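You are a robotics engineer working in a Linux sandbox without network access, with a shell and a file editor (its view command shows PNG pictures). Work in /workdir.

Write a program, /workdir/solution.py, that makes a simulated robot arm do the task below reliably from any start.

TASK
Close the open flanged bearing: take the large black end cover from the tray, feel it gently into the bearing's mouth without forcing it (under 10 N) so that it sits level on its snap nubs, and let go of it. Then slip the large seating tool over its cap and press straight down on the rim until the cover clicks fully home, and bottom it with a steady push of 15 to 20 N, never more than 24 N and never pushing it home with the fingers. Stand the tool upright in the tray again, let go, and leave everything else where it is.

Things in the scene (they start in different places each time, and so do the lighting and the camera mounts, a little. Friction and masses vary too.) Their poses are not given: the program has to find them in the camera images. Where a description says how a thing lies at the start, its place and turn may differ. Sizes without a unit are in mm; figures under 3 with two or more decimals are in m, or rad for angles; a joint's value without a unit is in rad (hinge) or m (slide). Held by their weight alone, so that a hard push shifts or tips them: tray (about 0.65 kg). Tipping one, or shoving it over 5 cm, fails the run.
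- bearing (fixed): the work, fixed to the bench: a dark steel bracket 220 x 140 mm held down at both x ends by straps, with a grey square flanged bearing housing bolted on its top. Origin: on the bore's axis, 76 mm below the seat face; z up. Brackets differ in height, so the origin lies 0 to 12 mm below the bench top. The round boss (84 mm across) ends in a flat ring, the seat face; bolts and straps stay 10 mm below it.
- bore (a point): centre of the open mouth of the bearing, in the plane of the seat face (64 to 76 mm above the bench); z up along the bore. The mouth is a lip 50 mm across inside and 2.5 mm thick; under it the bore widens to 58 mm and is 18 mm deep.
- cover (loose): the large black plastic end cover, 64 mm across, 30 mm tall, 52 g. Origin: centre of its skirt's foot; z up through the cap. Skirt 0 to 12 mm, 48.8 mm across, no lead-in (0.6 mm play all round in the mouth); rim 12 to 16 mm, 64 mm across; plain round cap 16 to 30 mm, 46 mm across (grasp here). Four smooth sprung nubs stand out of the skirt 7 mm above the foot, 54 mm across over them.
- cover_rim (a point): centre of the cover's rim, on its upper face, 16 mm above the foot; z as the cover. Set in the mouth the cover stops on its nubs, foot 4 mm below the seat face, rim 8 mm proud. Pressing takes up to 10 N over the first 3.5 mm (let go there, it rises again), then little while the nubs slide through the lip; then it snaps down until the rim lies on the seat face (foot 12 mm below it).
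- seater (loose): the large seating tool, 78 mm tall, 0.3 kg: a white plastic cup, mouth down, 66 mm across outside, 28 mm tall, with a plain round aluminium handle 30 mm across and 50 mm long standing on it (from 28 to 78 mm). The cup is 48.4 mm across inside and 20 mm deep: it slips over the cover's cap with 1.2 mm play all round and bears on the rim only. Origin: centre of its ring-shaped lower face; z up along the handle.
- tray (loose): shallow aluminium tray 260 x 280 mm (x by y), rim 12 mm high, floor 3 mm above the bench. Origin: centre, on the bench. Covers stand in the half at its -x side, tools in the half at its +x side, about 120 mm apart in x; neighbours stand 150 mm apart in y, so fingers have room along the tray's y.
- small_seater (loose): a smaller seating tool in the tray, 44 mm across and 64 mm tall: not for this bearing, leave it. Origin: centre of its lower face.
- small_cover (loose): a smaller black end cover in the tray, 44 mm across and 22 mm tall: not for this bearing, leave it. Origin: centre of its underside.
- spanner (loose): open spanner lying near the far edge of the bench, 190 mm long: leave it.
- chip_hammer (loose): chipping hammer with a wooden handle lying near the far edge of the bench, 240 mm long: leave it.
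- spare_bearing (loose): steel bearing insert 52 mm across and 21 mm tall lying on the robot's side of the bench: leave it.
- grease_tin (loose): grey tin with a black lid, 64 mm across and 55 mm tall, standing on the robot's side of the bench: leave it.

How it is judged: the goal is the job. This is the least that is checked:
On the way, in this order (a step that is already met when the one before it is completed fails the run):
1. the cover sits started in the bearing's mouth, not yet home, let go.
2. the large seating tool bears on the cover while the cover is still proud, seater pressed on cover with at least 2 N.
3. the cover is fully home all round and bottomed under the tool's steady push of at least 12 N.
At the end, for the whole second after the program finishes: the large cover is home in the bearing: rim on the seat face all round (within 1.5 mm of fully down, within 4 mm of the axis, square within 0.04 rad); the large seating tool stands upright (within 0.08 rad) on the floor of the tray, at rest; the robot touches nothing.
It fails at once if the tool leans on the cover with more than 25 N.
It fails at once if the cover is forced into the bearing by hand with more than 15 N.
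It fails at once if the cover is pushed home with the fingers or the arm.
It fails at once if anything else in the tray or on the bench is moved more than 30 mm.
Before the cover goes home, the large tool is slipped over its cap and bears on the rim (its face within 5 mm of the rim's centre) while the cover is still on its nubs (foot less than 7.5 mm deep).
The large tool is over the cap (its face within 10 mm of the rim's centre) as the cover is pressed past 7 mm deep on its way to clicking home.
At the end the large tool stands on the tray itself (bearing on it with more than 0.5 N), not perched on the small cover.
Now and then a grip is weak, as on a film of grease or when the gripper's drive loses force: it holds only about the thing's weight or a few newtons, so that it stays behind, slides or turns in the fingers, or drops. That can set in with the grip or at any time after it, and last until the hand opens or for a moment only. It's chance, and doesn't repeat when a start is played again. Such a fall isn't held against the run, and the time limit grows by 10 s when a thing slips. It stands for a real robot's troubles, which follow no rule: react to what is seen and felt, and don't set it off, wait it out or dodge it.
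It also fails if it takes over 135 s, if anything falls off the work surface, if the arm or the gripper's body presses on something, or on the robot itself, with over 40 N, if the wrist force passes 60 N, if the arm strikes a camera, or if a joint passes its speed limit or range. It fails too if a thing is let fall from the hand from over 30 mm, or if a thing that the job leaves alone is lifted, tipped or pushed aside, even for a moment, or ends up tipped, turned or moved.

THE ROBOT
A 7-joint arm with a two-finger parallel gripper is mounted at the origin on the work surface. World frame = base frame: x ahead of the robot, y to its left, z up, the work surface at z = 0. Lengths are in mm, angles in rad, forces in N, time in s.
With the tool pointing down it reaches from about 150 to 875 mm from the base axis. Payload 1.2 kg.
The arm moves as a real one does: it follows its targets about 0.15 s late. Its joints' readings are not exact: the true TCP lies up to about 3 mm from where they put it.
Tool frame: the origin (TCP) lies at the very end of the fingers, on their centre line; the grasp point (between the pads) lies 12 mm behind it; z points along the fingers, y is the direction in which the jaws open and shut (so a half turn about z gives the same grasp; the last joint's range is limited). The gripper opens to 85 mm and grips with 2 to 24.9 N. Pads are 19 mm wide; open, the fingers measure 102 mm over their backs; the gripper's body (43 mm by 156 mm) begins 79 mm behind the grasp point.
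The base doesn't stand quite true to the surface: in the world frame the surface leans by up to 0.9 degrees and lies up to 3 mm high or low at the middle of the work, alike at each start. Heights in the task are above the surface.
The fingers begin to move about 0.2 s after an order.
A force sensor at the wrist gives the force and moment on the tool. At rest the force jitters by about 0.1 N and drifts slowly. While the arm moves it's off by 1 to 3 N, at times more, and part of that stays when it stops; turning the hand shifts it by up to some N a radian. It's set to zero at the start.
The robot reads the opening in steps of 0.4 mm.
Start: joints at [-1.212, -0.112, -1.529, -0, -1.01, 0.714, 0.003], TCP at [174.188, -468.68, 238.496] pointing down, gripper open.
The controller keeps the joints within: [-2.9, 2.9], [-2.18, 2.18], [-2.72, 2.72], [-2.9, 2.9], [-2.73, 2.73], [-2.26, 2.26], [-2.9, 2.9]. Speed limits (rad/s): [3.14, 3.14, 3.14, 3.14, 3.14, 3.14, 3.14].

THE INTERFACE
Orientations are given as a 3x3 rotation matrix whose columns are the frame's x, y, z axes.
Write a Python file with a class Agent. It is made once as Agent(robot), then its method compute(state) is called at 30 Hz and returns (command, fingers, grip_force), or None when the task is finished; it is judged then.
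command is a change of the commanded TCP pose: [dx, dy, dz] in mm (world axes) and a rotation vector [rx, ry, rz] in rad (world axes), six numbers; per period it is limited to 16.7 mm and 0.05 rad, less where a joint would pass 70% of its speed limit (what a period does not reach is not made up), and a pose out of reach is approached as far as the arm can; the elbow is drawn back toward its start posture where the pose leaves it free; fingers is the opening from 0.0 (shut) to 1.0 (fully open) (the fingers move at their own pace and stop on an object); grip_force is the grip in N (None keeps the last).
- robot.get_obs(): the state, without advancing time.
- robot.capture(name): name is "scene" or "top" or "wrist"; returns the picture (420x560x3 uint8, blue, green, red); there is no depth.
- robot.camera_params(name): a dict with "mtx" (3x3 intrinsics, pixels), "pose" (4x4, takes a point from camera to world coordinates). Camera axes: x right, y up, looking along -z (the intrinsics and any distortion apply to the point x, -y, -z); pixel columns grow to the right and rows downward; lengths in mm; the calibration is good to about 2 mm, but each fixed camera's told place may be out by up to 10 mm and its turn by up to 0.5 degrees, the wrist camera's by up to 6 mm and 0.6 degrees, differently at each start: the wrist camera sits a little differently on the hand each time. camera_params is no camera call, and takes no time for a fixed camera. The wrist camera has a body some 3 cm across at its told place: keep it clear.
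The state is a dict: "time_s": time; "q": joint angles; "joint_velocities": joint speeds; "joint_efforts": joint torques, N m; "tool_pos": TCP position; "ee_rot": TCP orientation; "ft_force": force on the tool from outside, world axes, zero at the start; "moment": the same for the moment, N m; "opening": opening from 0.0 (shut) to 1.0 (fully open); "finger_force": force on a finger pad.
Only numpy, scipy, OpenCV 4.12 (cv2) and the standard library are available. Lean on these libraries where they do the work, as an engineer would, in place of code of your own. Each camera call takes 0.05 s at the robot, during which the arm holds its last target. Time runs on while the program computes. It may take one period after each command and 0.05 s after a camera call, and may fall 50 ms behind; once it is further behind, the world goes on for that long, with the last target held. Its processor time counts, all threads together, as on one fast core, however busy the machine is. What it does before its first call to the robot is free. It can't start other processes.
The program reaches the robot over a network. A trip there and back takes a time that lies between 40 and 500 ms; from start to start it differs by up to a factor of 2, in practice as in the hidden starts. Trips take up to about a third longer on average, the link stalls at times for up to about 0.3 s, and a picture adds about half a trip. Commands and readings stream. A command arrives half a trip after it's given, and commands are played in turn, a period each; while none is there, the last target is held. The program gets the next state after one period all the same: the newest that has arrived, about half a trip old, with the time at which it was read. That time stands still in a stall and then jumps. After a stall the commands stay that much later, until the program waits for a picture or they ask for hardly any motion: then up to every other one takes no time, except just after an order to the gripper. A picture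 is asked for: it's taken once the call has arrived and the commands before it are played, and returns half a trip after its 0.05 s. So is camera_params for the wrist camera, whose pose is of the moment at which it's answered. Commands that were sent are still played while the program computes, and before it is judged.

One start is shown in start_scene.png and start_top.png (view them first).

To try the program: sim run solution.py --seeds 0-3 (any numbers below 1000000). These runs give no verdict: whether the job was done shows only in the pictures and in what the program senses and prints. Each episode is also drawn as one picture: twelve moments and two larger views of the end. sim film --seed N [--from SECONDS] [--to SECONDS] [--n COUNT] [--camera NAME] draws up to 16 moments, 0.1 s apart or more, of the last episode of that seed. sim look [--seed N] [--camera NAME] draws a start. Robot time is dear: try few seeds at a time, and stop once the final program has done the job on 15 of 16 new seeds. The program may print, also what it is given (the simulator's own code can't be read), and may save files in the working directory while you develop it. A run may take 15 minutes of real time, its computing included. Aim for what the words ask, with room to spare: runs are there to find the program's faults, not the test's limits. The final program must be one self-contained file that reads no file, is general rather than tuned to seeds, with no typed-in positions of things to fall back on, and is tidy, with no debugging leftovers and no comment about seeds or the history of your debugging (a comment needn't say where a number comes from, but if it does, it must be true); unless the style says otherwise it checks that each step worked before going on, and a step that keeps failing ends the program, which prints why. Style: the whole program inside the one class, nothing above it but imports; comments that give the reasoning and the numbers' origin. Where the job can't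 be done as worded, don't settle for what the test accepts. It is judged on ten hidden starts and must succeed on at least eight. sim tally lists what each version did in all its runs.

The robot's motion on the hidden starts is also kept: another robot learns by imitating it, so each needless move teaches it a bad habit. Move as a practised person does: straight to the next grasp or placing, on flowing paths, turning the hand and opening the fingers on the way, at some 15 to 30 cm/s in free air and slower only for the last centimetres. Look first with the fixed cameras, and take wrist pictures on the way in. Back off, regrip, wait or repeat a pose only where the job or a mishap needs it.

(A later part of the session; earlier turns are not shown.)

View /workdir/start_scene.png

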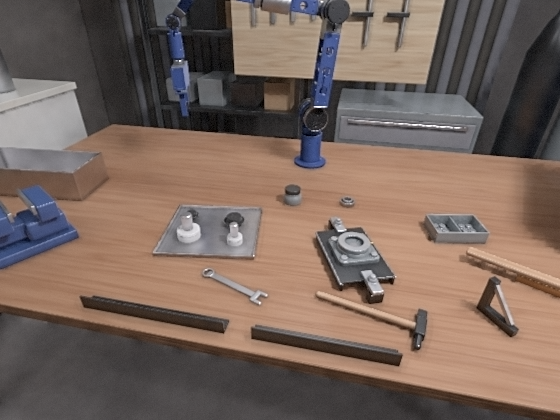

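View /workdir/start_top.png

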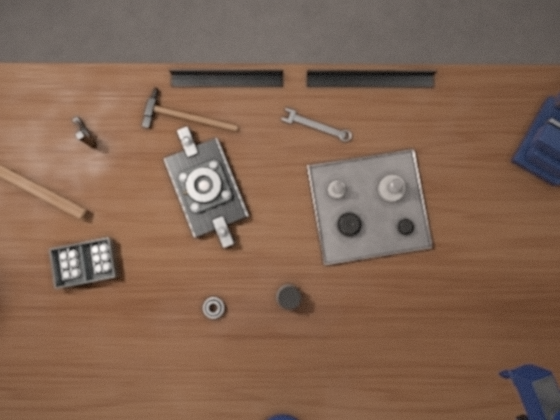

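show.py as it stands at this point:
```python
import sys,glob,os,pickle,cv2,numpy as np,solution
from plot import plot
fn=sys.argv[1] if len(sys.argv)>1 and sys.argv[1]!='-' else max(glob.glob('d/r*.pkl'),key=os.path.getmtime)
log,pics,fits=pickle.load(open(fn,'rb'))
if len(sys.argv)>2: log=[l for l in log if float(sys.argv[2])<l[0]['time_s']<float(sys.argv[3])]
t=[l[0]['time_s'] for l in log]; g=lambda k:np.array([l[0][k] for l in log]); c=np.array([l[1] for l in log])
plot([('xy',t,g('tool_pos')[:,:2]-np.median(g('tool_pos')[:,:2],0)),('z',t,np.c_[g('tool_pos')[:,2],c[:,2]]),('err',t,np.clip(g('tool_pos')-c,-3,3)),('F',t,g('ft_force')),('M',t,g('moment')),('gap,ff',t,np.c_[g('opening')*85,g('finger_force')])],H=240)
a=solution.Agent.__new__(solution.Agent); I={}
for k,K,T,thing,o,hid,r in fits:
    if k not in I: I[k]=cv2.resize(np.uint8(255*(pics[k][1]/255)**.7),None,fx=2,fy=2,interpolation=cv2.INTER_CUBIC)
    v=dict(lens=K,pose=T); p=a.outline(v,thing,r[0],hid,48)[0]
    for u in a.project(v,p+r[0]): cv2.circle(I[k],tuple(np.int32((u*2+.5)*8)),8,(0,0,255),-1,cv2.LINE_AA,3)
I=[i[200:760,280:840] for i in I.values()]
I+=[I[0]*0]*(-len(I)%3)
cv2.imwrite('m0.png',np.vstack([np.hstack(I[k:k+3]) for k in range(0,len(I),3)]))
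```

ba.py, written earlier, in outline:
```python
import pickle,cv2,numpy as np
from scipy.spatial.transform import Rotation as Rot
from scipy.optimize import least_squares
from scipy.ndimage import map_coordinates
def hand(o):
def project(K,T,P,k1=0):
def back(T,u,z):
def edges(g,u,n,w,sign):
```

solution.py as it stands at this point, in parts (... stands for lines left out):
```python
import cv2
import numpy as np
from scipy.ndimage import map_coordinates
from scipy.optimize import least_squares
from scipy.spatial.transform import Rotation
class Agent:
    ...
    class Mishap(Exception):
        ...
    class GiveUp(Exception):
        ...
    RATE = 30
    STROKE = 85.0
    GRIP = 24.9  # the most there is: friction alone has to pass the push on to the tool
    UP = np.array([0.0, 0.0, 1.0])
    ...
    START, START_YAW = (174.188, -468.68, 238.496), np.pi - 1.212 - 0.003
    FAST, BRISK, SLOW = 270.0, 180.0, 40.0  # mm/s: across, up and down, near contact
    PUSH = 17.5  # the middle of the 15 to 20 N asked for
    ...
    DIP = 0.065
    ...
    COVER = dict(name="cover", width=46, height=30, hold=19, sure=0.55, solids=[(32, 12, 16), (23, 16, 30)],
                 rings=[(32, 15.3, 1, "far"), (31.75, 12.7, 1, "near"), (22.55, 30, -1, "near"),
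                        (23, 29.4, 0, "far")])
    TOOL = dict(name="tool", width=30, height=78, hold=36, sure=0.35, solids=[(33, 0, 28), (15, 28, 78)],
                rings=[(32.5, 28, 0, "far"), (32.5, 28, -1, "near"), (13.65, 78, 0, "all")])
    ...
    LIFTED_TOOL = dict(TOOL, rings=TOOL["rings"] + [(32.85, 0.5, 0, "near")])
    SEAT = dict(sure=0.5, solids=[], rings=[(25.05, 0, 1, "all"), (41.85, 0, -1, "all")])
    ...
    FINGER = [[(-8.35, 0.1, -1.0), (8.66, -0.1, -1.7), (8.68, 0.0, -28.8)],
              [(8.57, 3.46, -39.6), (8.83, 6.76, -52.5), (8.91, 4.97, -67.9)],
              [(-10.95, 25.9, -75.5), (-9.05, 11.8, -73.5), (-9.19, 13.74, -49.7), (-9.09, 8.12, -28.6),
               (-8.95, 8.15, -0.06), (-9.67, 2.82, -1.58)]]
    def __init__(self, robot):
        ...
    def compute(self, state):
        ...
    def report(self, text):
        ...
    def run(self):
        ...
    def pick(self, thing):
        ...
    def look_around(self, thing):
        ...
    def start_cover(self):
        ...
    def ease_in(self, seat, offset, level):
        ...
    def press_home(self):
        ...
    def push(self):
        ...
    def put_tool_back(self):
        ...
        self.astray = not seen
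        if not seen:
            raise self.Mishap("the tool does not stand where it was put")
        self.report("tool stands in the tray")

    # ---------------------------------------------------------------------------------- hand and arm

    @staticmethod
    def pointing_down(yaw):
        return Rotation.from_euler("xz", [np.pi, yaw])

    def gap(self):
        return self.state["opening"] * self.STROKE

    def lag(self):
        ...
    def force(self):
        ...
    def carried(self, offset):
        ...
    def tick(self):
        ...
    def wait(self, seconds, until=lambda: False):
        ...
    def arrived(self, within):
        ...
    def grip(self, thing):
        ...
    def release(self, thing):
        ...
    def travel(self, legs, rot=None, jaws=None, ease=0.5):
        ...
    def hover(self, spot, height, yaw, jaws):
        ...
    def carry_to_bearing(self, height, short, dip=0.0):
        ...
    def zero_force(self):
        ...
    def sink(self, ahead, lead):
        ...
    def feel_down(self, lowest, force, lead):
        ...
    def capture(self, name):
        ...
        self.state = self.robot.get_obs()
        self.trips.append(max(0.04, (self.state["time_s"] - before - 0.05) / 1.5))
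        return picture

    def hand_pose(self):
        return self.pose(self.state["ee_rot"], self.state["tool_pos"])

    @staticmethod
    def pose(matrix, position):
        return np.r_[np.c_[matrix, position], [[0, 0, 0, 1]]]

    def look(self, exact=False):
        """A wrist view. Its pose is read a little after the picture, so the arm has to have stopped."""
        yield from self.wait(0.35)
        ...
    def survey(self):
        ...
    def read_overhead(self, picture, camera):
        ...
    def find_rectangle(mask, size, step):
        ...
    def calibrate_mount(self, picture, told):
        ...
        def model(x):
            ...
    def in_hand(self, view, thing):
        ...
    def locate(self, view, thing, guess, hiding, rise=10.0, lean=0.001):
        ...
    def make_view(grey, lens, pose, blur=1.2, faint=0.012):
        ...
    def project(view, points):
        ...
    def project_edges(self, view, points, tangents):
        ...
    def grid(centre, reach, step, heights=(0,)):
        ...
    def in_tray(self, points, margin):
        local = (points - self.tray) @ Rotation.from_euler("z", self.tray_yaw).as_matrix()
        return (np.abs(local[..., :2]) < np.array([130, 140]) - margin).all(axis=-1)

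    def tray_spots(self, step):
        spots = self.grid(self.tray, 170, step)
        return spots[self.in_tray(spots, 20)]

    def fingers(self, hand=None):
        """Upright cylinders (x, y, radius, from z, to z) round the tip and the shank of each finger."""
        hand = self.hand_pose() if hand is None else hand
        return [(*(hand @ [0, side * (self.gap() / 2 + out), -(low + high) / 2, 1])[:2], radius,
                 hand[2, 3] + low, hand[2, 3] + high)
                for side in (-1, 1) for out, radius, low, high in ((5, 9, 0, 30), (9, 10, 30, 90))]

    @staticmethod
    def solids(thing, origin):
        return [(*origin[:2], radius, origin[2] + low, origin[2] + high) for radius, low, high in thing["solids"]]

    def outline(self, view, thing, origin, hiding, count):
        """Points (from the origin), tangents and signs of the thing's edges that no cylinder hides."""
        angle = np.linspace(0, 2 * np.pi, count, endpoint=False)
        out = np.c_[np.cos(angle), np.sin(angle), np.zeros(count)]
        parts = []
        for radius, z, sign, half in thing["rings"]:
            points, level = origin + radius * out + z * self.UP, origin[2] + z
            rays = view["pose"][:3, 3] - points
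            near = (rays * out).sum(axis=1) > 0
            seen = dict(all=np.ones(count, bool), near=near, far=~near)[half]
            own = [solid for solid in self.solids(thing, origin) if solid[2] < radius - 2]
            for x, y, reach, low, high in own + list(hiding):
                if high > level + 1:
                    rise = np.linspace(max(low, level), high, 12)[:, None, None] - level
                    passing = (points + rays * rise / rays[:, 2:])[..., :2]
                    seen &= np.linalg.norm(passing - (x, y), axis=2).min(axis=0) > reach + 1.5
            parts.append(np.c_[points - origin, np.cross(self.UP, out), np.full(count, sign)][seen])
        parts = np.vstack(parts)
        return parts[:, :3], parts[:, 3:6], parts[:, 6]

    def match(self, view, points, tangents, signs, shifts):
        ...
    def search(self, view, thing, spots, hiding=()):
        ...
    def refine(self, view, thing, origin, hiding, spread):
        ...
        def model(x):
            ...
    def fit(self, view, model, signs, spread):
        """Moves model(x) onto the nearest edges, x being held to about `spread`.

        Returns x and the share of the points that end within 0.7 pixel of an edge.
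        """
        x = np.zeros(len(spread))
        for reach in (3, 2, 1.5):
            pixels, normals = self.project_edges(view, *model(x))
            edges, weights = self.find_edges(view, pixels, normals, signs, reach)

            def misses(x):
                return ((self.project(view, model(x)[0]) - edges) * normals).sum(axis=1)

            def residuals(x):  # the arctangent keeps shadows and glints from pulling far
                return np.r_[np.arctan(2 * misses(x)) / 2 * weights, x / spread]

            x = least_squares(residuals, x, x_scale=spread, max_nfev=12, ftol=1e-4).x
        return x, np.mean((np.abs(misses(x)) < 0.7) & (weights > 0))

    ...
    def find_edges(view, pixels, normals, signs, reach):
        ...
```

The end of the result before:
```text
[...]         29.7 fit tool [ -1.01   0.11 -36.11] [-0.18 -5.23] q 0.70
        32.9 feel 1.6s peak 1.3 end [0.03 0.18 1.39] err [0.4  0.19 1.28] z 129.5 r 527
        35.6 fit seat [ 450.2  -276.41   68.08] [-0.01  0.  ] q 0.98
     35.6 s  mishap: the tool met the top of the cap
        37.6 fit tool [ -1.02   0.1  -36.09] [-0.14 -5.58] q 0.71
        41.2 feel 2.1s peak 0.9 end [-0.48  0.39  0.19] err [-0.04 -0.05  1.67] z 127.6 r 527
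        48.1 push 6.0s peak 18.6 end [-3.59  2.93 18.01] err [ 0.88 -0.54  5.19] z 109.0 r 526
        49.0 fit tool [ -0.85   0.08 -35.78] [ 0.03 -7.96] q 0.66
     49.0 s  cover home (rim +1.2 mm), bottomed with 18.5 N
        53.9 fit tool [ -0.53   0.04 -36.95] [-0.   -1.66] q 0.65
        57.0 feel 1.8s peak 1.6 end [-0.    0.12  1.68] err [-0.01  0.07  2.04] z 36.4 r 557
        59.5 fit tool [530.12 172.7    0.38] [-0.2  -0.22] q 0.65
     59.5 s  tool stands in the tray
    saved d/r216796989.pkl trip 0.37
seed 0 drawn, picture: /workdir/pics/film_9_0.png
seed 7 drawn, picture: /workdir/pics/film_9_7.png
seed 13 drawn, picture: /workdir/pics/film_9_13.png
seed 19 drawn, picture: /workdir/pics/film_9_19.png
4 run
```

```bash
cd /workdir; cp d/r216829113.pkl d/s0.pkl; cp d/r216755861.pkl d/s7.pkl; cp d/r216847208.pkl d/s13.pkl; cp d/r216796989.pkl d/s19.pkl; python3 -c "
import pickle,cv2,numpy as np
z=lambda im,x,y,w,h,s,g:np.uint8(255*(cv2.resize(im[y:y+h,x:x+w],None,fx=s,fy=s,interpolation=cv2.INTER_CUBIC)/255)**g)
R=[]
for s in (0,7,13,19):
    log,pics,fits=pickle.load(open(f'd/s{s}.pkl','rb'))
    k=[f[0] for f in fits if len(f[3]['rings'])==4 and f[3]['name']=='tool'][0]
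    R.append(np.vstack([z(pics[j][1],190,155,190,200,2.4,.75) for j in (3,4,k)]))
cv2.imwrite('m1.png',np.hstack(R))
log,pics,fits=pickle.load(open(f'd/s13.pkl','rb'))
cv2.imwrite('m2.png',np.vstack([np.hstack([pics[j][1] for j in r]) for r in((5,6,7),(8,11,13))]))
"; python3 show.py d/s0.pkl 13 20
```

View /workdir/m1.png

View /workdir/m2.png

View /workdir/m.png

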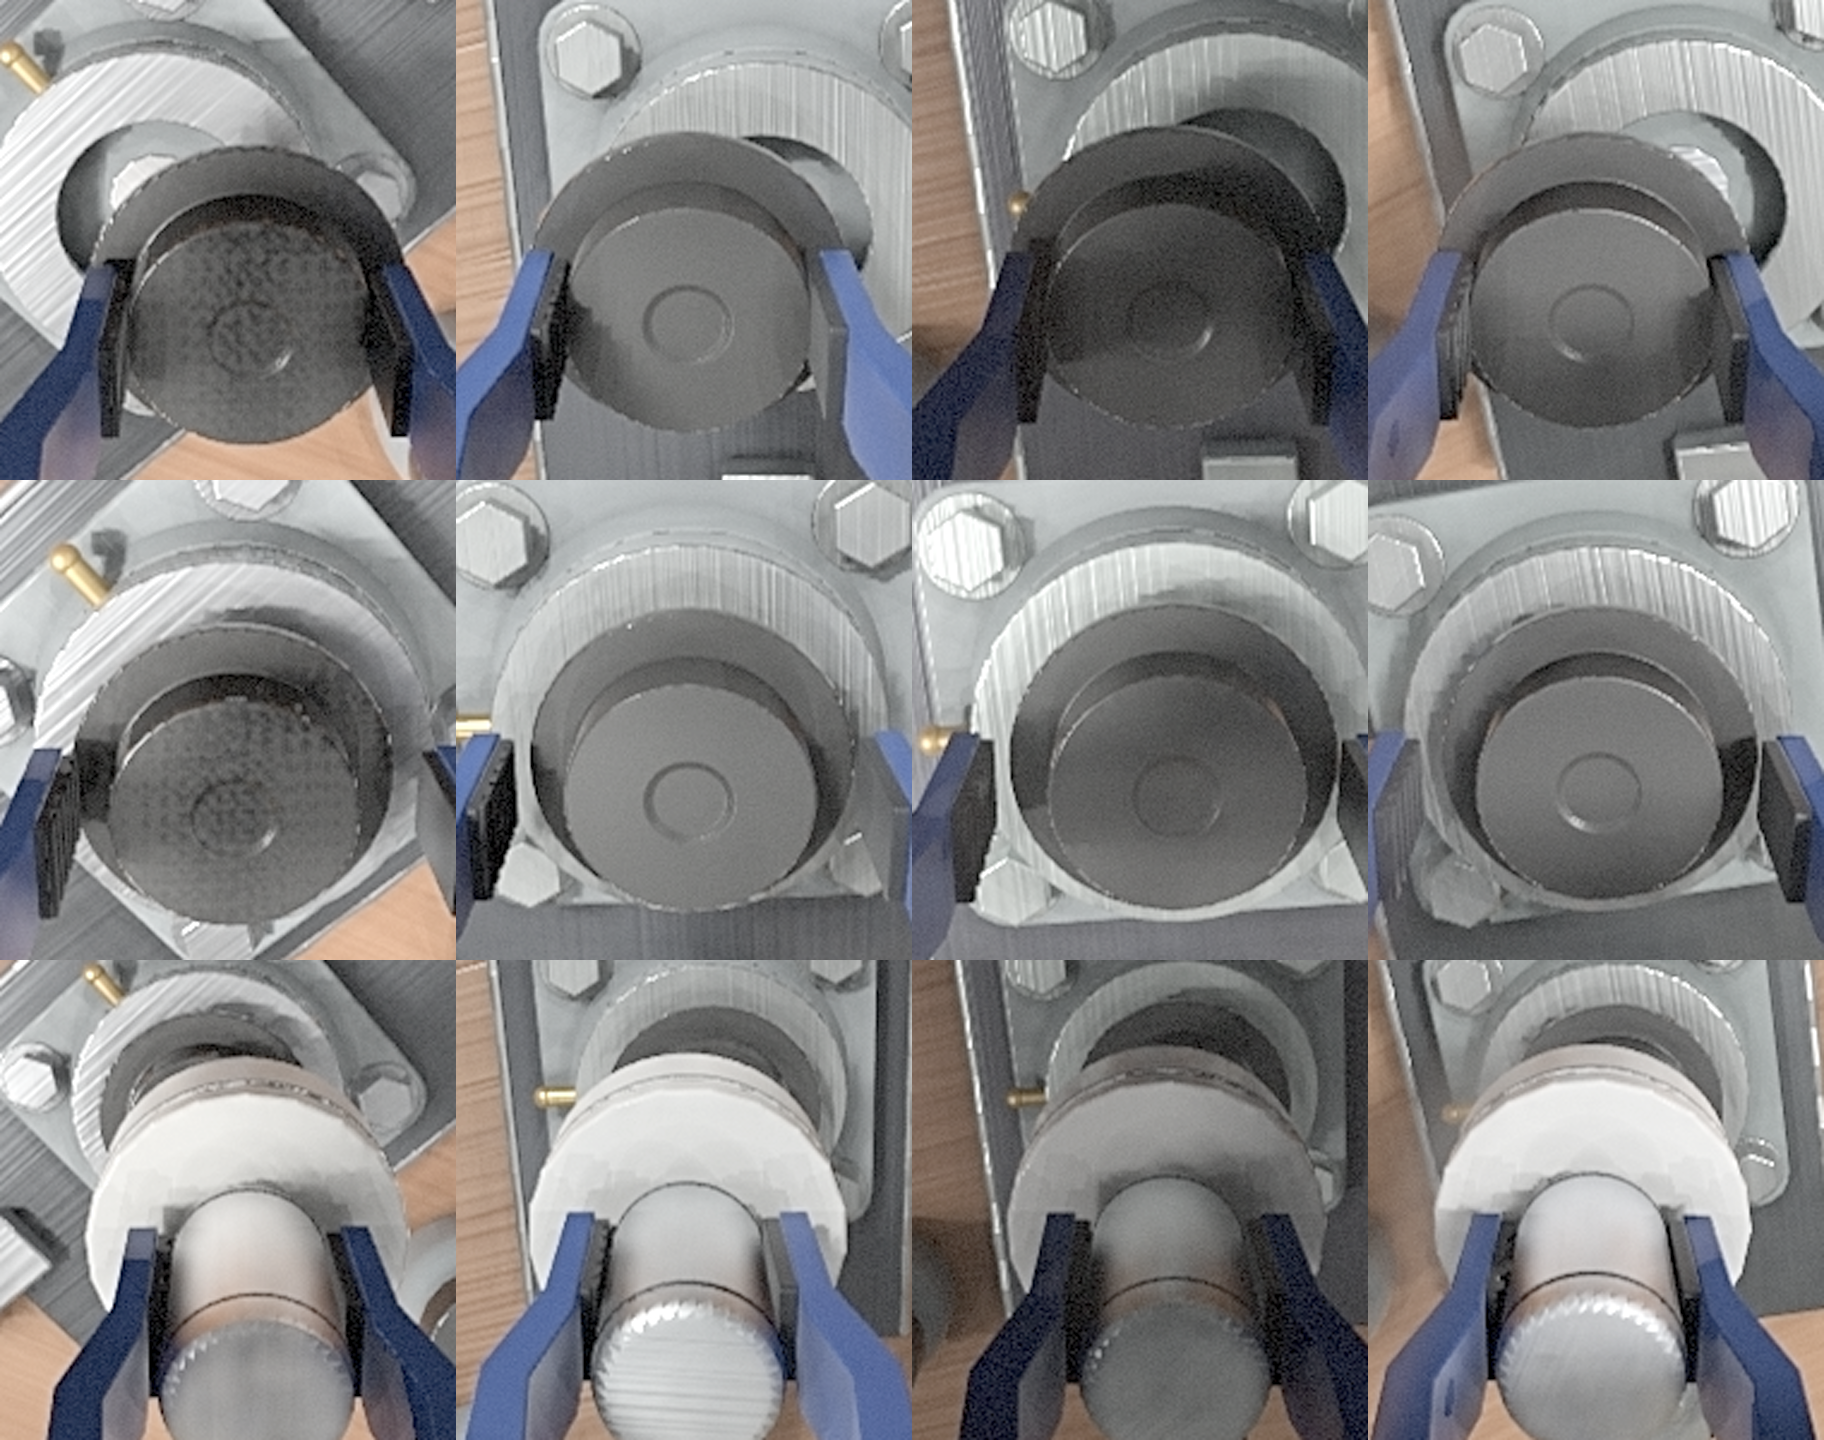

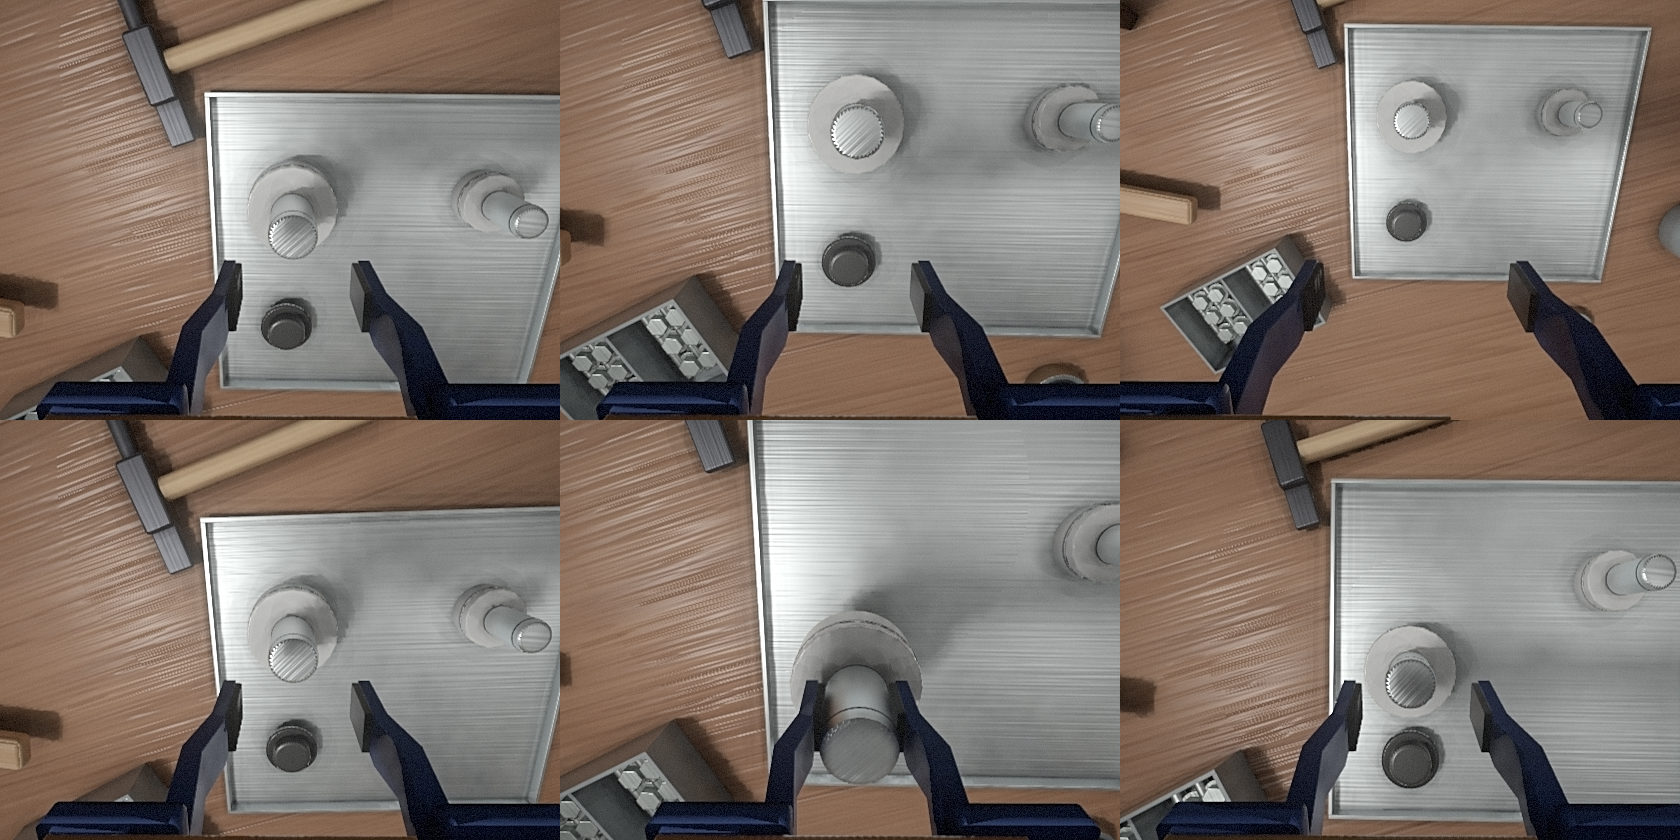

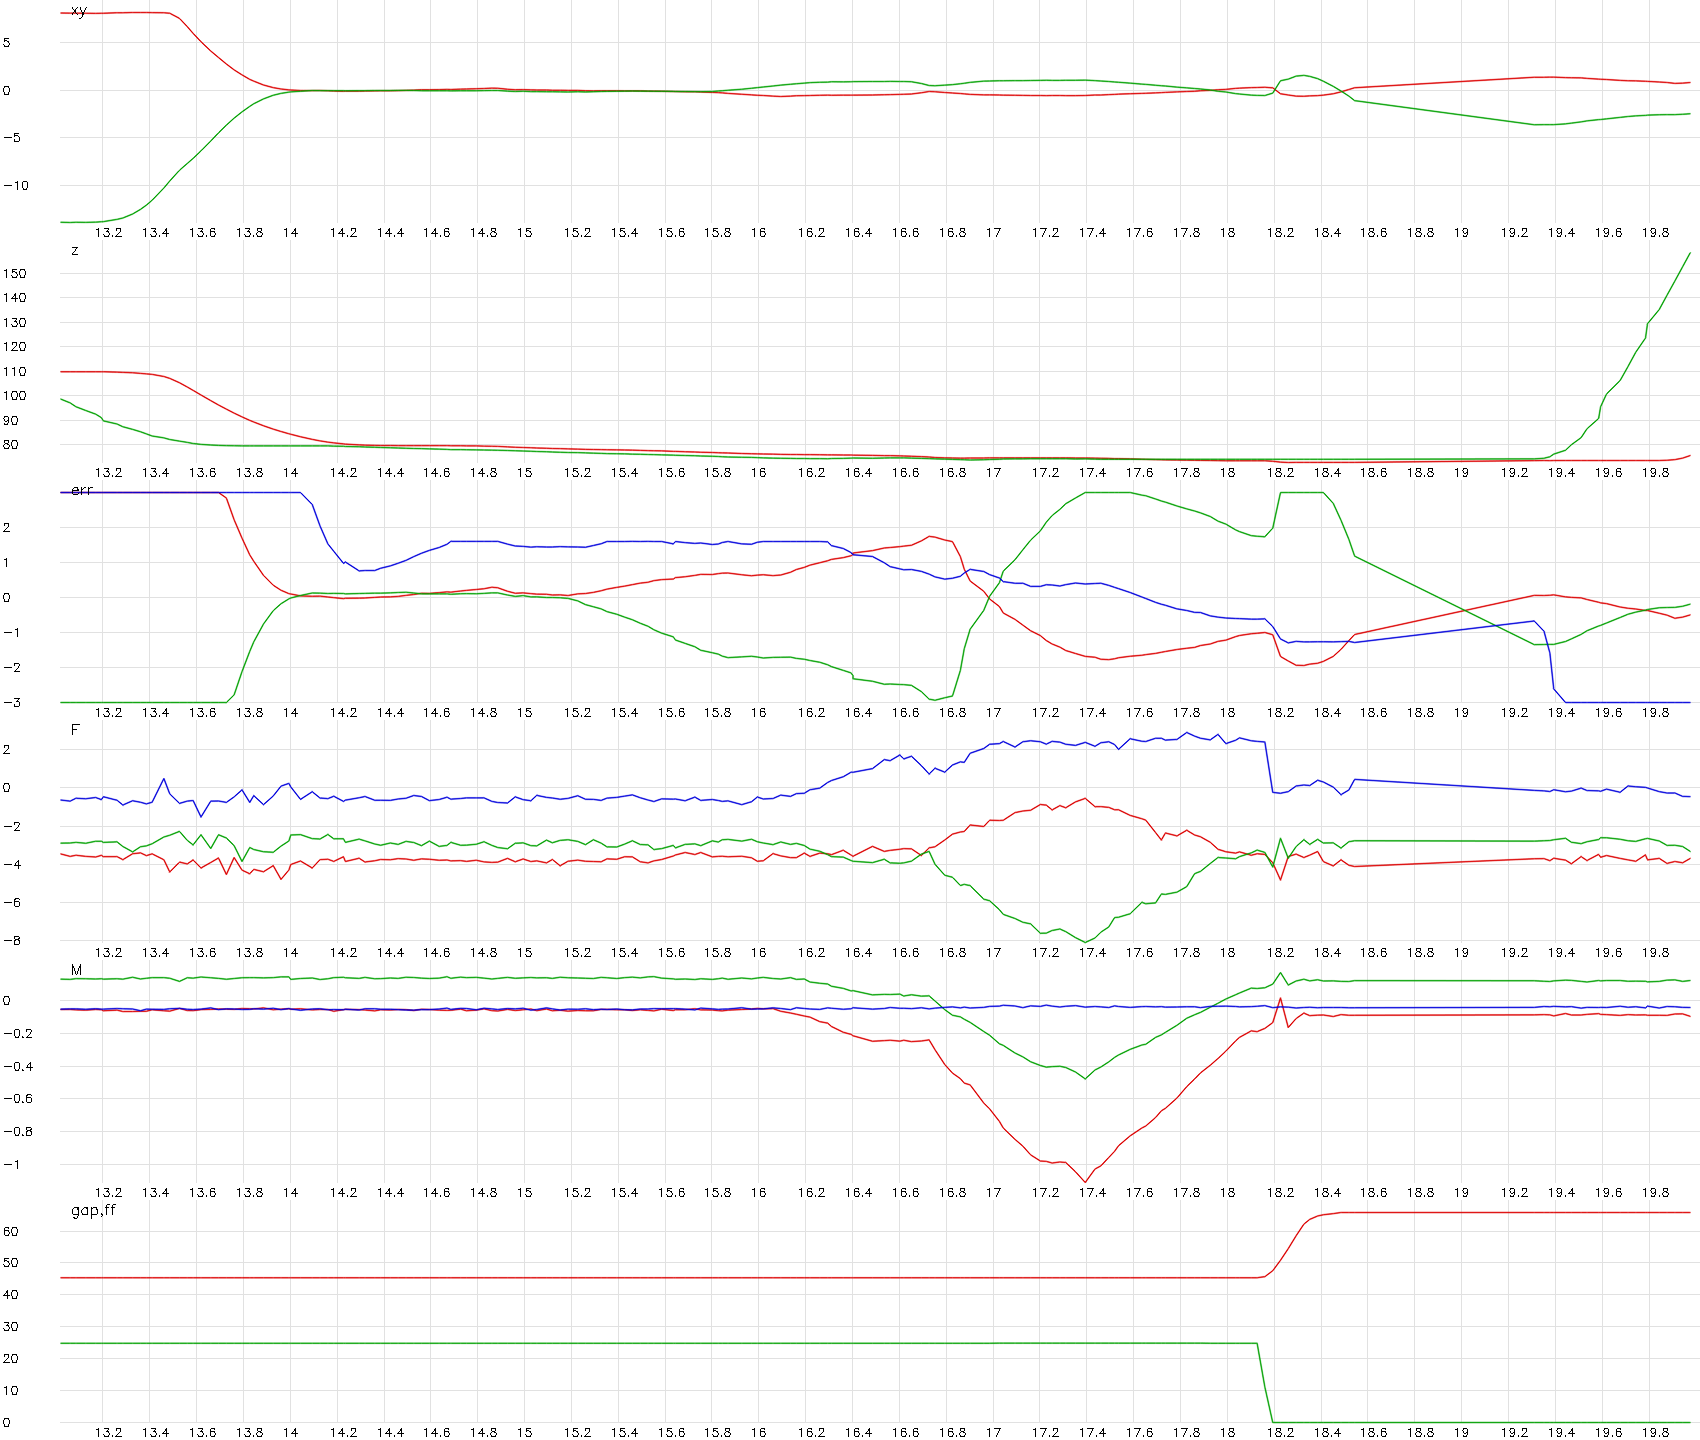

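```bash
cd /workdir; cat > lab.py <<'E'
import pickle,cv2,numpy as np,sys,time,solution
from ba import M
np.set_printoptions(precision=2,suppress=True,linewidth=220)
class A(solution.Agent):
    def __init__(s): pass
    def fit(s,*a):
        r=super().fit(*a); s.share=r[1]; s.x=r[0]; return r
def load(name):
    log,pics,fits=pickle.load(open(f'd/{name}.pkl','rb')); a=A(); a.lens=fits[0][1]; a.state=pics[1][2]
    a.mount=np.linalg.inv(A.pose(pics[fits[0][0]][2]['ee_rot'],pics[fits[0][0]][2]['tool_pos']))@fits[0][2]
    def view(k):
        a.state=pics[k][2]; return a.make_view(pics[k][1].mean(2),a.lens,a.hand_pose()@a.mount)
    return a,view,log,pics,fits
def per_ring(a,v,thing,o,hid):
    c,_=a.search(v,thing,a.grid(np.array(o,float),3,.25),hid)
    p,t,s=a.outline(v,thing,c,hid,96); x,_=a.fit(v,lambda x:(c+p+[*x,0],t),s,np.array([9,9.])); c=c+[*x,0]; out=[]
    for ring in thing['rings']:
        p,t,s=a.outline(v,dict(thing,rings=[ring]),c,hid,96); rad=p*[1,1,0]/ring[0]
        if len(p)<4: out.append('     --    '); continue
        x,sh=a.fit(v,lambda x:(c+p+x[0]*rad,t),s,np.array([9.])); out.append(f'{x[0]:5.2f} q{sh:.2f}')
    return c,' | '.join(out)
E
cat > r2.py <<'E'
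from lab import *
FL=np.diag([1.,-1,-1,1])
TL=dict(A.TOOL,rings=[(32.5,28,0,'far'),(32.5,28,-1,'near'),(32.85,.5,0,'near'),(15.6,28,1,'near'),(14.6,28,-1,'near'),(15.4,70,1,'near'),(14.6,70,-1,'near')])
runs={'second':([6,7,8],35.9,4,66.07),'s0':([10,11,12],36.0,8,58.85),'s7':([6,7,8],37.55,4,71.75),'s13':([9,10,11],38.4,4,73.2),'s19':([6,9,10],36.9,4,68.1)}
for n,(ks,z,_,_) in runs.items():
    a,view,log,pics,fits=load(n)
    for k in ks:
        v=dict(view(k),pose=FL@a.mount); hid=a.fingers(FL)
        if n=='second' and k==6:
            for zz in np.arange(66,74,.5):
                T=dict(TL,rings=[(15.4,zz,1,'near'),(14.6,zz,-1,'near')]); print(zz,round(a.search(v,T,np.array([[1.2,0,-z]]),hid)[1],2),end='; ')
            print()
        c,s=per_ring(a,v,TL,[0,0,-z],hid); print(n,k,c,s)
CV=dict(A.COVER,rings=[(32,15.3,1,'far'),(31.75,12.7,1,'near'),(23,16,1,'near'),(22.55,30,-1,'near')])
for n,(_,_,k,z) in runs.items():
    a,view,log,pics,fits=load(n)
    for k in ([4,8] if n=='s0' else [k]):
        v=view(k); o=[f for f in fits if f[0]==k][1][6][0]-[0,0,4]
        c,s=per_ring(a,v,CV,o,a.fingers()); r=a.locate(v,dict(CV,rings=CV['rings'][:2]),c,a.fingers()); r2=a.locate(v,dict(CV,rings=CV['rings'][:3]),c,a.fingers()); print(n,k,c-o,s,'rim only',r[0]-o,'+base',r2[0]-o)
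    v=view(2); o=fits[0][6][0]; c,s=per_ring(a,v,CV,o,a.fingers()); r=a.locate(v,dict(CV,rings=CV['rings'][:2]),c,a.fingers()); print('   tray',c-o,s,'rim only',r[0]-o,a.share)
    v=dict(view(3),pose=FL@a.mount); c,s=per_ring(a,v,CV,[0,0,-19],a.fingers(FL)); r=a.refine(v,dict(CV,rings=CV['rings'][:3]),c,a.fingers(FL),(10,.1,10,.001,.001)); print('   hand',c,s,'free',r[0],a.share)
E
python3 r2.py
```

```text
66.0 0.02; 66.5 0.02; 67.0 0.01; 67.5 -0.01; 68.0 -0.09; 68.5 -0.2; 69.0 -0.3; 69.5 -0.26; 70.0 -0.15; 70.5 -0.01; 71.0 0.2; 71.5 0.42; 72.0 0.6; 72.5 0.5; 73.0 0.17; 73.5 -0.14; 
second 6 [  2.32  -0.36 -35.9 ] -0.34 q0.40 |  0.71 q0.54 |  1.65 q0.63 | -0.84 q0.74 | -0.95 q0.74 |  0.02 q0.91 |  0.01 q1.00
second 7 [  2.49  -0.4  -35.9 ]  0.72 q0.64 |  0.81 q0.49 |  0.84 q0.54 | -0.89 q0.65 | -0.96 q0.71 |  0.03 q0.84 |  0.01 q1.00
second 8 [  2.31  -0.32 -35.9 ] -0.04 q0.71 |  0.40 q0.60 |  1.26 q0.46 | -0.88 q0.76 | -0.96 q0.74 |  0.02 q0.85 | -0.01 q0.97
s0 10 [  0.75  -0.27 -36.  ]  0.23 q0.60 |  1.35 q0.69 |  0.57 q0.28 |  0.64 q0.32 | -1.02 q0.58 |  0.00 q0.94 | -0.00 q0.94
s0 11 [  0.75  -0.19 -36.  ]  0.02 q0.47 |  1.20 q0.72 |  1.31 q0.47 |  0.44 q0.41 | -1.07 q0.63 | -0.00 q0.89 |  0.01 q0.94
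s0 12 [  0.78  -0.23 -36.  ]  0.93 q0.40 |  1.12 q0.61 |  1.25 q0.39 | -0.98 q0.51 | -0.96 q0.68 |  0.02 q0.91 |  0.00 q0.94
s7 6 [  3.    -0.42 -37.55]  0.09 q0.23 |  1.51 q0.71 |  0.52 q0.26 | -0.96 q0.65 | -1.00 q0.69 |  0.05 q0.91 | -0.04 q0.85
s7 7 [  3.24  -0.52 -37.55] -0.07 q0.31 |  1.77 q0.66 |  0.61 q0.20 | -0.86 q0.62 | -0.93 q0.62 |  0.04 q0.91 | -0.01 q0.85
s7 8 [  2.98  -0.23 -37.55] -0.90 q0.38 |  1.54 q0.60 |  1.61 q0.60 | -0.88 q0.74 | -0.96 q0.74 |  0.06 q1.00 | -0.01 q0.94
s13 9 [  1.95  -0.14 -38.4 ]  0.00 q0.57 |  1.08 q0.66 |  1.29 q0.69 |  1.35 q0.41 | -0.87 q0.74 |  0.01 q0.88 | -0.02 q0.91
s13 10 [  2.01  -0.2  -38.4 ] -0.07 q0.50 |  1.04 q0.57 |  1.35 q0.69 |  0.73 q0.38 | -0.89 q0.63 |  0.01 q0.91 | -0.00 q1.00
s13 11 [  1.91  -0.09 -38.4 ]  0.33 q0.73 |  0.16 q0.51 |  1.26 q0.51 | -0.86 q0.59 | -0.90 q0.68 |  0.01 q0.88 |  0.00 q1.00
s19 6 [  0.25  -0.16 -36.9 ] -0.20 q0.47 |  1.01 q0.69 |  1.20 q0.66 | -0.88 q0.49 | -0.99 q0.69 |  0.03 q0.94 |  0.01 q0.95
s19 9 [  0.47  -0.31 -36.9 ] -0.36 q0.57 |  1.30 q0.64 |  1.45 q0.54 | -0.75 q0.47 | -0.88 q0.69 |  0.04 q0.94 | -0.00 q0.94
s19 10 [  0.33  -0.17 -36.9 ] -0.29 q0.73 |  0.91 q0.58 |  0.74 q0.63 | -0.89 q0.72 | -1.01 q0.67 |  0.04 q0.89 | -0.02 q0.86
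second 4 [0.34 0.1  0.  ] -0.50 q0.44 | -0.01 q0.83 |  0.24 q0.87 | -0.17 q1.00 rim only [ 0.6  -0.72  0.9 ] +base [ 0.79 -0.55  1.43]
   tray [ 0.08 -0.03  0.  ]  0.01 q0.98 |  0.06 q0.68 |  1.08 q0.55 | -0.06 q0.92 rim only [ 0.19 -0.07  0.22] 0.875
   hand [  1.58   0.01 -19.  ] -0.27 q0.75 | -0.08 q0.91 |  0.22 q0.84 | -0.04 q1.00 free [  2.01   0.02 -20.45] 0.75
s0 4 [ 1.82 -0.34  0.  ] -0.01 q0.40 | -0.04 q0.43 | -0.00 q0.36 | -0.50 q0.31 rim only [-0.15  0.32  1.24] +base [3.82 0.69 7.78]
s0 8 [0.18 0.3  0.  ]  0.17 q0.96 | -0.12 q0.70 | -0.03 q0.63 |  0.19 q0.79 rim only [3.6  0.58 6.74] +base [3.14 0.44 6.19]
   tray [ 0.19 -0.03  0.  ]  0.01 q1.00 | -0.17 q0.92 |  0.21 q0.59 |  0.83 q0.42 rim only [-0.13 -0.13 -0.52] 0.9791666666666666
   hand [  0.1    0.21 -19.  ]      --     | -0.01 q0.89 | -0.01 q0.71 |  0.65 q0.76 free [  0.19   0.21 -19.21] 0.8051948051948052
s7 4 [0.31 0.11 0.  ] -0.17 q0.52 | -0.14 q1.00 |  0.18 q0.76 | -0.05 q0.72 rim only [-0.09  0.27 -0.91] +base [2.05 0.08 4.5 ]
   tray [0.09 0.   0.  ] -0.01 q1.00 | -0.11 q0.82 | -1.69 q0.37 |  1.52 q0.36 rim only [-0.01 -0.01 -0.22] 0.9375
   hand [  0.26   0.2  -19.  ] -0.05 q1.00 | -0.06 q0.80 |  0.06 q0.62 |  0.01 q0.70 free [  0.39   0.22 -19.35] 0.7051282051282052
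s13 4 [0.4  0.27 0.  ] -0.10 q1.00 | -0.15 q0.82 |  0.02 q0.74 |  0.08 q0.74 rim only [ 0.12  0.34 -0.52] +base [ 0.21  0.3  -0.48]
   tray [ 0.01 -0.06  0.  ] -0.03 q1.00 | -0.12 q0.76 | -0.09 q0.65 |  0.35 q0.72 rim only [-0.29  0.   -0.57] 0.9166666666666666
   hand [ -0.69  -0.   -19.  ] -0.39 q0.83 | -0.18 q0.74 | -0.04 q0.61 |  0.35 q0.76 free [  0.13   0.   -21.22] 0.6835443037974683
s19 4 [-0.04 -0.01  0.  ] -0.00 q0.46 | -0.22 q0.85 |  0.03 q0.79 |  0.20 q0.71 rim only [3.43 0.33 7.52] +base [3.17 0.16 7.34]
   tray [ 0.17 -0.    0.  ] -0.04 q1.00 | -0.28 q0.97 |  0.06 q0.55 |  0.25 q0.75 rim only [-0.37 -0.1  -1.  ] 1.0
   hand [ -0.19   0.06 -19.  ]      --     | -0.08 q0.86 | -0.13 q0.79 |  0.31 q0.95 free [ -0.34   0.05 -18.13] 0.782051282051282
```

```bash
cd /workdir; python3 - <<'E'
s=open('solution.py').read()
a=s.index("    def fingers(self"); b=s.index("    @staticmethod\n    def solids")
s=s[:a]+'''    def fingers(self, hand=None):
        """Upright cylinders (x, y, radius, from z, to z) that fill the tip and the shank of each finger."""
        hand = self.hand_pose() if hand is None else hand
        return [(*(hand @ [x, side * (self.gap() / 2 + out), -(low + high) / 2, 1])[:2], radius,
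                 hand[2, 3] + low, hand[2, 3] + high)
                for side in (-1, 1) for x in (-5, 5) for out, radius, low, high in ((4.5, 4.5, 0, 30), (9, 6, 30, 90))]

'''+s[b:]
s=s.replace("> reach + 1.5","> reach + 1")
s=s.replace("return x, np.mean((np.abs(misses(x)) < 0.7) & (weights > 0))","return x, np.mean(np.exp(-(misses(x) / 0.7) ** 2) * (weights > 0))")
open('solution.py','w').write(s)
s=open('r2.py').read()
s=s.replace("(15.4,70,1,'near'),(14.6,70,-1,'near')]","(15.4,72,1,'near'),(14.6,72,-1,'near')]").replace("(15.6,28,1,'near'),(14.6,28,-1,'near')","(15.9,28,1,'near'),(14.9,28,-1,'near')").replace("n=='second' and k==6","0")
s=s.replace("print(n,k,c,s)\nCV","r=a.refine(v,TL,c,hid,(10,.1,10,.001,.01)); print(n,k,c,s,r[0]-c,r[1]*1000,round(a.share,2))\nCV")
s=s.replace("r=a.locate(v,dict(CV,rings=CV['rings'][:2]),c,a.fingers()); r2=a.locate(v,dict(CV,rings=CV['rings'][:3]),c,a.fingers())","r=a.refine(v,dict(CV,rings=CV['rings'][:2]),o+[0,0,2],a.fingers(),(9,9,9,.001,.001)); r2=a.refine(v,dict(CV,rings=CV['rings'][:3]),o+[0,0,2],a.fingers(),(9,9,9,.001,.001))")
open('r2.py','w').write(s)
E
python3 r2.py
```

```text
second 6 [  1.19  -0.32 -35.9 ] -0.55 q0.43 | -0.11 q0.54 |  0.79 q0.47 | -1.84 q0.33 | -1.39 q0.17 |  0.00 q0.81 |  0.01 q0.83 [ 0.19  0.02 -1.55] [0.09 8.46] 0.44
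second 7 [  1.37  -0.28 -35.9 ]  0.23 q0.38 | -0.12 q0.54 | -0.16 q0.49 |  0.81 q0.35 | -1.61 q0.23 |  0.02 q0.68 |  0.01 q0.81 [ 0.26 -0.   -0.41] [ 0.33 -0.68] 0.46
second 8 [  1.2   -0.23 -35.9 ] -0.38 q0.58 | -0.47 q0.55 |  0.19 q0.39 | -1.89 q0.26 | -0.94 q0.13 |  0.02 q0.66 | -0.00 q0.81 [ 0.78  0.   -2.07] [0.27 4.72] 0.47
s0 10 [ -0.38  -0.32 -36.  ] -0.19 q0.58 |  0.29 q0.69 |  0.03 q0.40 | -0.44 q0.35 | -1.17 q0.15 | -0.02 q0.74 |  0.00 q0.81 [-0.37  0.01  0.22] [0.33 3.34] 0.49
s0 11 [ -0.39  -0.29 -36.  ] -0.18 q0.43 |  0.14 q0.62 |  0.48 q0.53 | -0.57 q0.41 | -1.41 q0.17 | -0.04 q0.70 |  0.01 q0.79 [-0.39  0.    0.14] [0.23 4.35] 0.45
s0 12 [ -0.35  -0.33 -36.  ]  0.87 q0.48 |  0.03 q0.70 |  0.04 q0.38 | -0.32 q0.37 | -1.63 q0.21 |  0.00 q0.71 |  0.00 q0.79 [-0.12  0.01  0.4 ] [ 0.13 -1.21] 0.45
s7 6 [  1.85  -0.24 -37.55] -0.44 q0.39 |  0.44 q0.66 |  0.72 q0.47 |  0.61 q0.26 | -1.58 q0.21 | -0.01 q0.73 | -0.06 q0.71 [-1.29 -0.    3.4 ] [ 0.45 -5.38] 0.48
s7 7 [  2.11  -0.38 -37.55] -0.48 q0.50 |  0.70 q0.53 |  1.03 q0.43 | -1.85 q0.35 | -0.97 q0.10 |  0.01 q0.72 |  0.00 q0.72 [-1.91  0.02  4.6 ] [ 0.32 -6.29] 0.46
s7 8 [  1.85  -0.19 -37.55]  0.53 q0.51 |  0.46 q0.50 |  0.53 q0.48 | -1.74 q0.31 | -1.73 q0.27 | -0.01 q0.88 | -0.04 q0.77 [-1.11  0.    2.61] [ 0.29 -2.71] 0.53
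s13 9 [  0.83  -0.11 -38.4 ] -0.16 q0.50 |  0.08 q0.67 |  0.18 q0.58 | -0.08 q0.41 | -1.31 q0.24 | -0.00 q0.61 | -0.03 q0.76 [-0.11  0.02 -0.11] [0.31 2.49] 0.5
s13 10 [  0.9   -0.27 -38.4 ] -0.40 q0.50 | -0.03 q0.67 |  0.37 q0.53 | -0.45 q0.37 | -1.37 q0.23 | -0.01 q0.67 | -0.00 q0.82 [ 0.    0.03 -1.19] [0.08 8.43] 0.49
s13 11 [  0.84   0.01 -38.4 ]  0.03 q0.75 | -0.30 q0.25 |  0.27 q0.55 | -0.06 q0.27 | -1.29 q0.21 |  0.01 q0.64 | -0.01 q0.74 [-0.08  0.01 -0.3 ] [0.54 3.05] 0.43
s19 6 [ -0.81   0.09 -36.9 ]  0.07 q0.61 |  0.05 q0.77 |  0.11 q0.74 | -0.18 q0.20 | -1.57 q0.21 | -0.01 q0.57 | -0.04 q0.68 [-0.17  0.02  0.45] [ 0.7 -0.5] 0.51
s19 9 [ -0.63  -0.11 -36.9 ] -0.36 q0.41 |  0.17 q0.67 | -0.18 q0.52 |  0.43 q0.16 | -1.50 q0.22 | -0.00 q0.67 | -0.00 q0.77 [-0.53 -0.01  2.02] [ 0.72 -6.91] 0.45
s19 10 [ -0.74  -0.22 -36.9 ] -0.51 q0.79 | -0.03 q0.55 | -0.27 q0.61 | -0.15 q0.12 | -1.24 q0.14 |  0.05 q0.70 |  0.01 q0.78 [ 0.62  0.02 -1.75] [0.1  3.83] 0.46
second 4 [ 0.31 -0.35  0.  ]  0.01 q0.63 | -0.03 q0.62 |  0.15 q0.67 | -0.57 q0.49 rim only [ 0.43 -0.6   0.62] +base [ 0.5  -0.57  0.69]
   tray [ 0.08 -0.03  0.  ]  0.01 q0.93 |  0.06 q0.62 |  1.08 q0.43 | -0.06 q0.83 rim only [ 0.19 -0.07  0.22] 0.8211626265544011
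   hand [  1.59   0.01 -19.  ] -0.13 q0.50 | -0.08 q0.82 |  0.22 q0.68 | -0.04 q0.93 free [  1.93   0.02 -20.19] 0.6190021952961782
s0 4 [ 1.78 -0.34  0.  ]  0.15 q0.27 |  0.00 q0.38 |  0.03 q0.32 | -0.50 q0.28 rim only [-0.17  0.27  1.12] +base [-0.05  0.33  1.16]
s0 8 [0.2  0.26 0.  ]  0.16 q0.86 | -0.11 q0.59 | -0.01 q0.60 |  0.21 q0.64 rim only [0.04 0.26 0.34] +base [0.18 0.32 0.47]
   tray [ 0.19 -0.03  0.  ]  0.01 q0.95 | -0.17 q0.73 |  0.21 q0.52 |  0.83 q0.41 rim only [-0.13 -0.13 -0.52] 0.8748554644502722
   hand [  0.11   0.2  -19.  ] -0.04 q0.74 | -0.01 q0.78 | -0.00 q0.66 |  0.66 q0.63 free [  0.06   0.2  -18.79] 0.7140897604168915
s7 4 [0.3  0.04 0.  ] -0.14 q0.48 | -0.14 q0.77 |  0.14 q0.65 | -0.00 q0.56 rim only [ 0.59 -0.5   1.28] +base [ 0.32 -0.24  0.49]
   tray [0.09 0.   0.  ] -0.01 q0.95 | -0.11 q0.70 | -1.69 q0.35 |  1.52 q0.32 rim only [-0.01 -0.01 -0.22] 0.8590157247858267
   hand [  0.28   0.21 -19.  ]  0.09 q0.79 | -0.05 q0.72 |  0.07 q0.58 |  0.00 q0.64 free [  0.19   0.23 -18.64] 0.6457405474425504
s13 4 [0.41 0.26 0.  ] -0.10 q0.96 | -0.16 q0.72 |  0.02 q0.68 |  0.07 q0.65 rim only [ 0.08  0.33 -0.59] +base [ 0.2   0.29 -0.5 ]
   tray [ 0.01 -0.06  0.  ] -0.03 q0.96 | -0.12 q0.69 | -0.09 q0.59 |  0.35 q0.59 rim only [-0.29  0.   -0.57] 0.8567902023533965
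   hand [ -0.71   0.05 -19.  ] -0.33 q0.72 | -0.20 q0.63 | -0.03 q0.55 |  0.35 q0.66 free [  0.     0.03 -20.79] 0.6033917616813106
s19 4 [-0.13 -0.07  0.  ] -0.10 q0.65 | -0.21 q0.77 |  0.05 q0.66 |  0.24 q0.53 rim only [-0.64 -0.02 -0.96] +base [-0.56 -0.03 -0.94]
   tray [ 0.17 -0.    0.  ] -0.04 q0.95 | -0.28 q0.83 |  0.06 q0.42 |  0.25 q0.71 rim only [-0.37 -0.1  -1.  ] 0.9282268728247903
   hand [ -0.18   0.09 -19.  ] -0.09 q0.57 | -0.09 q0.77 | -0.13 q0.66 |  0.31 q0.81 free [ -0.16   0.09 -18.68] 0.6879803694790299
```

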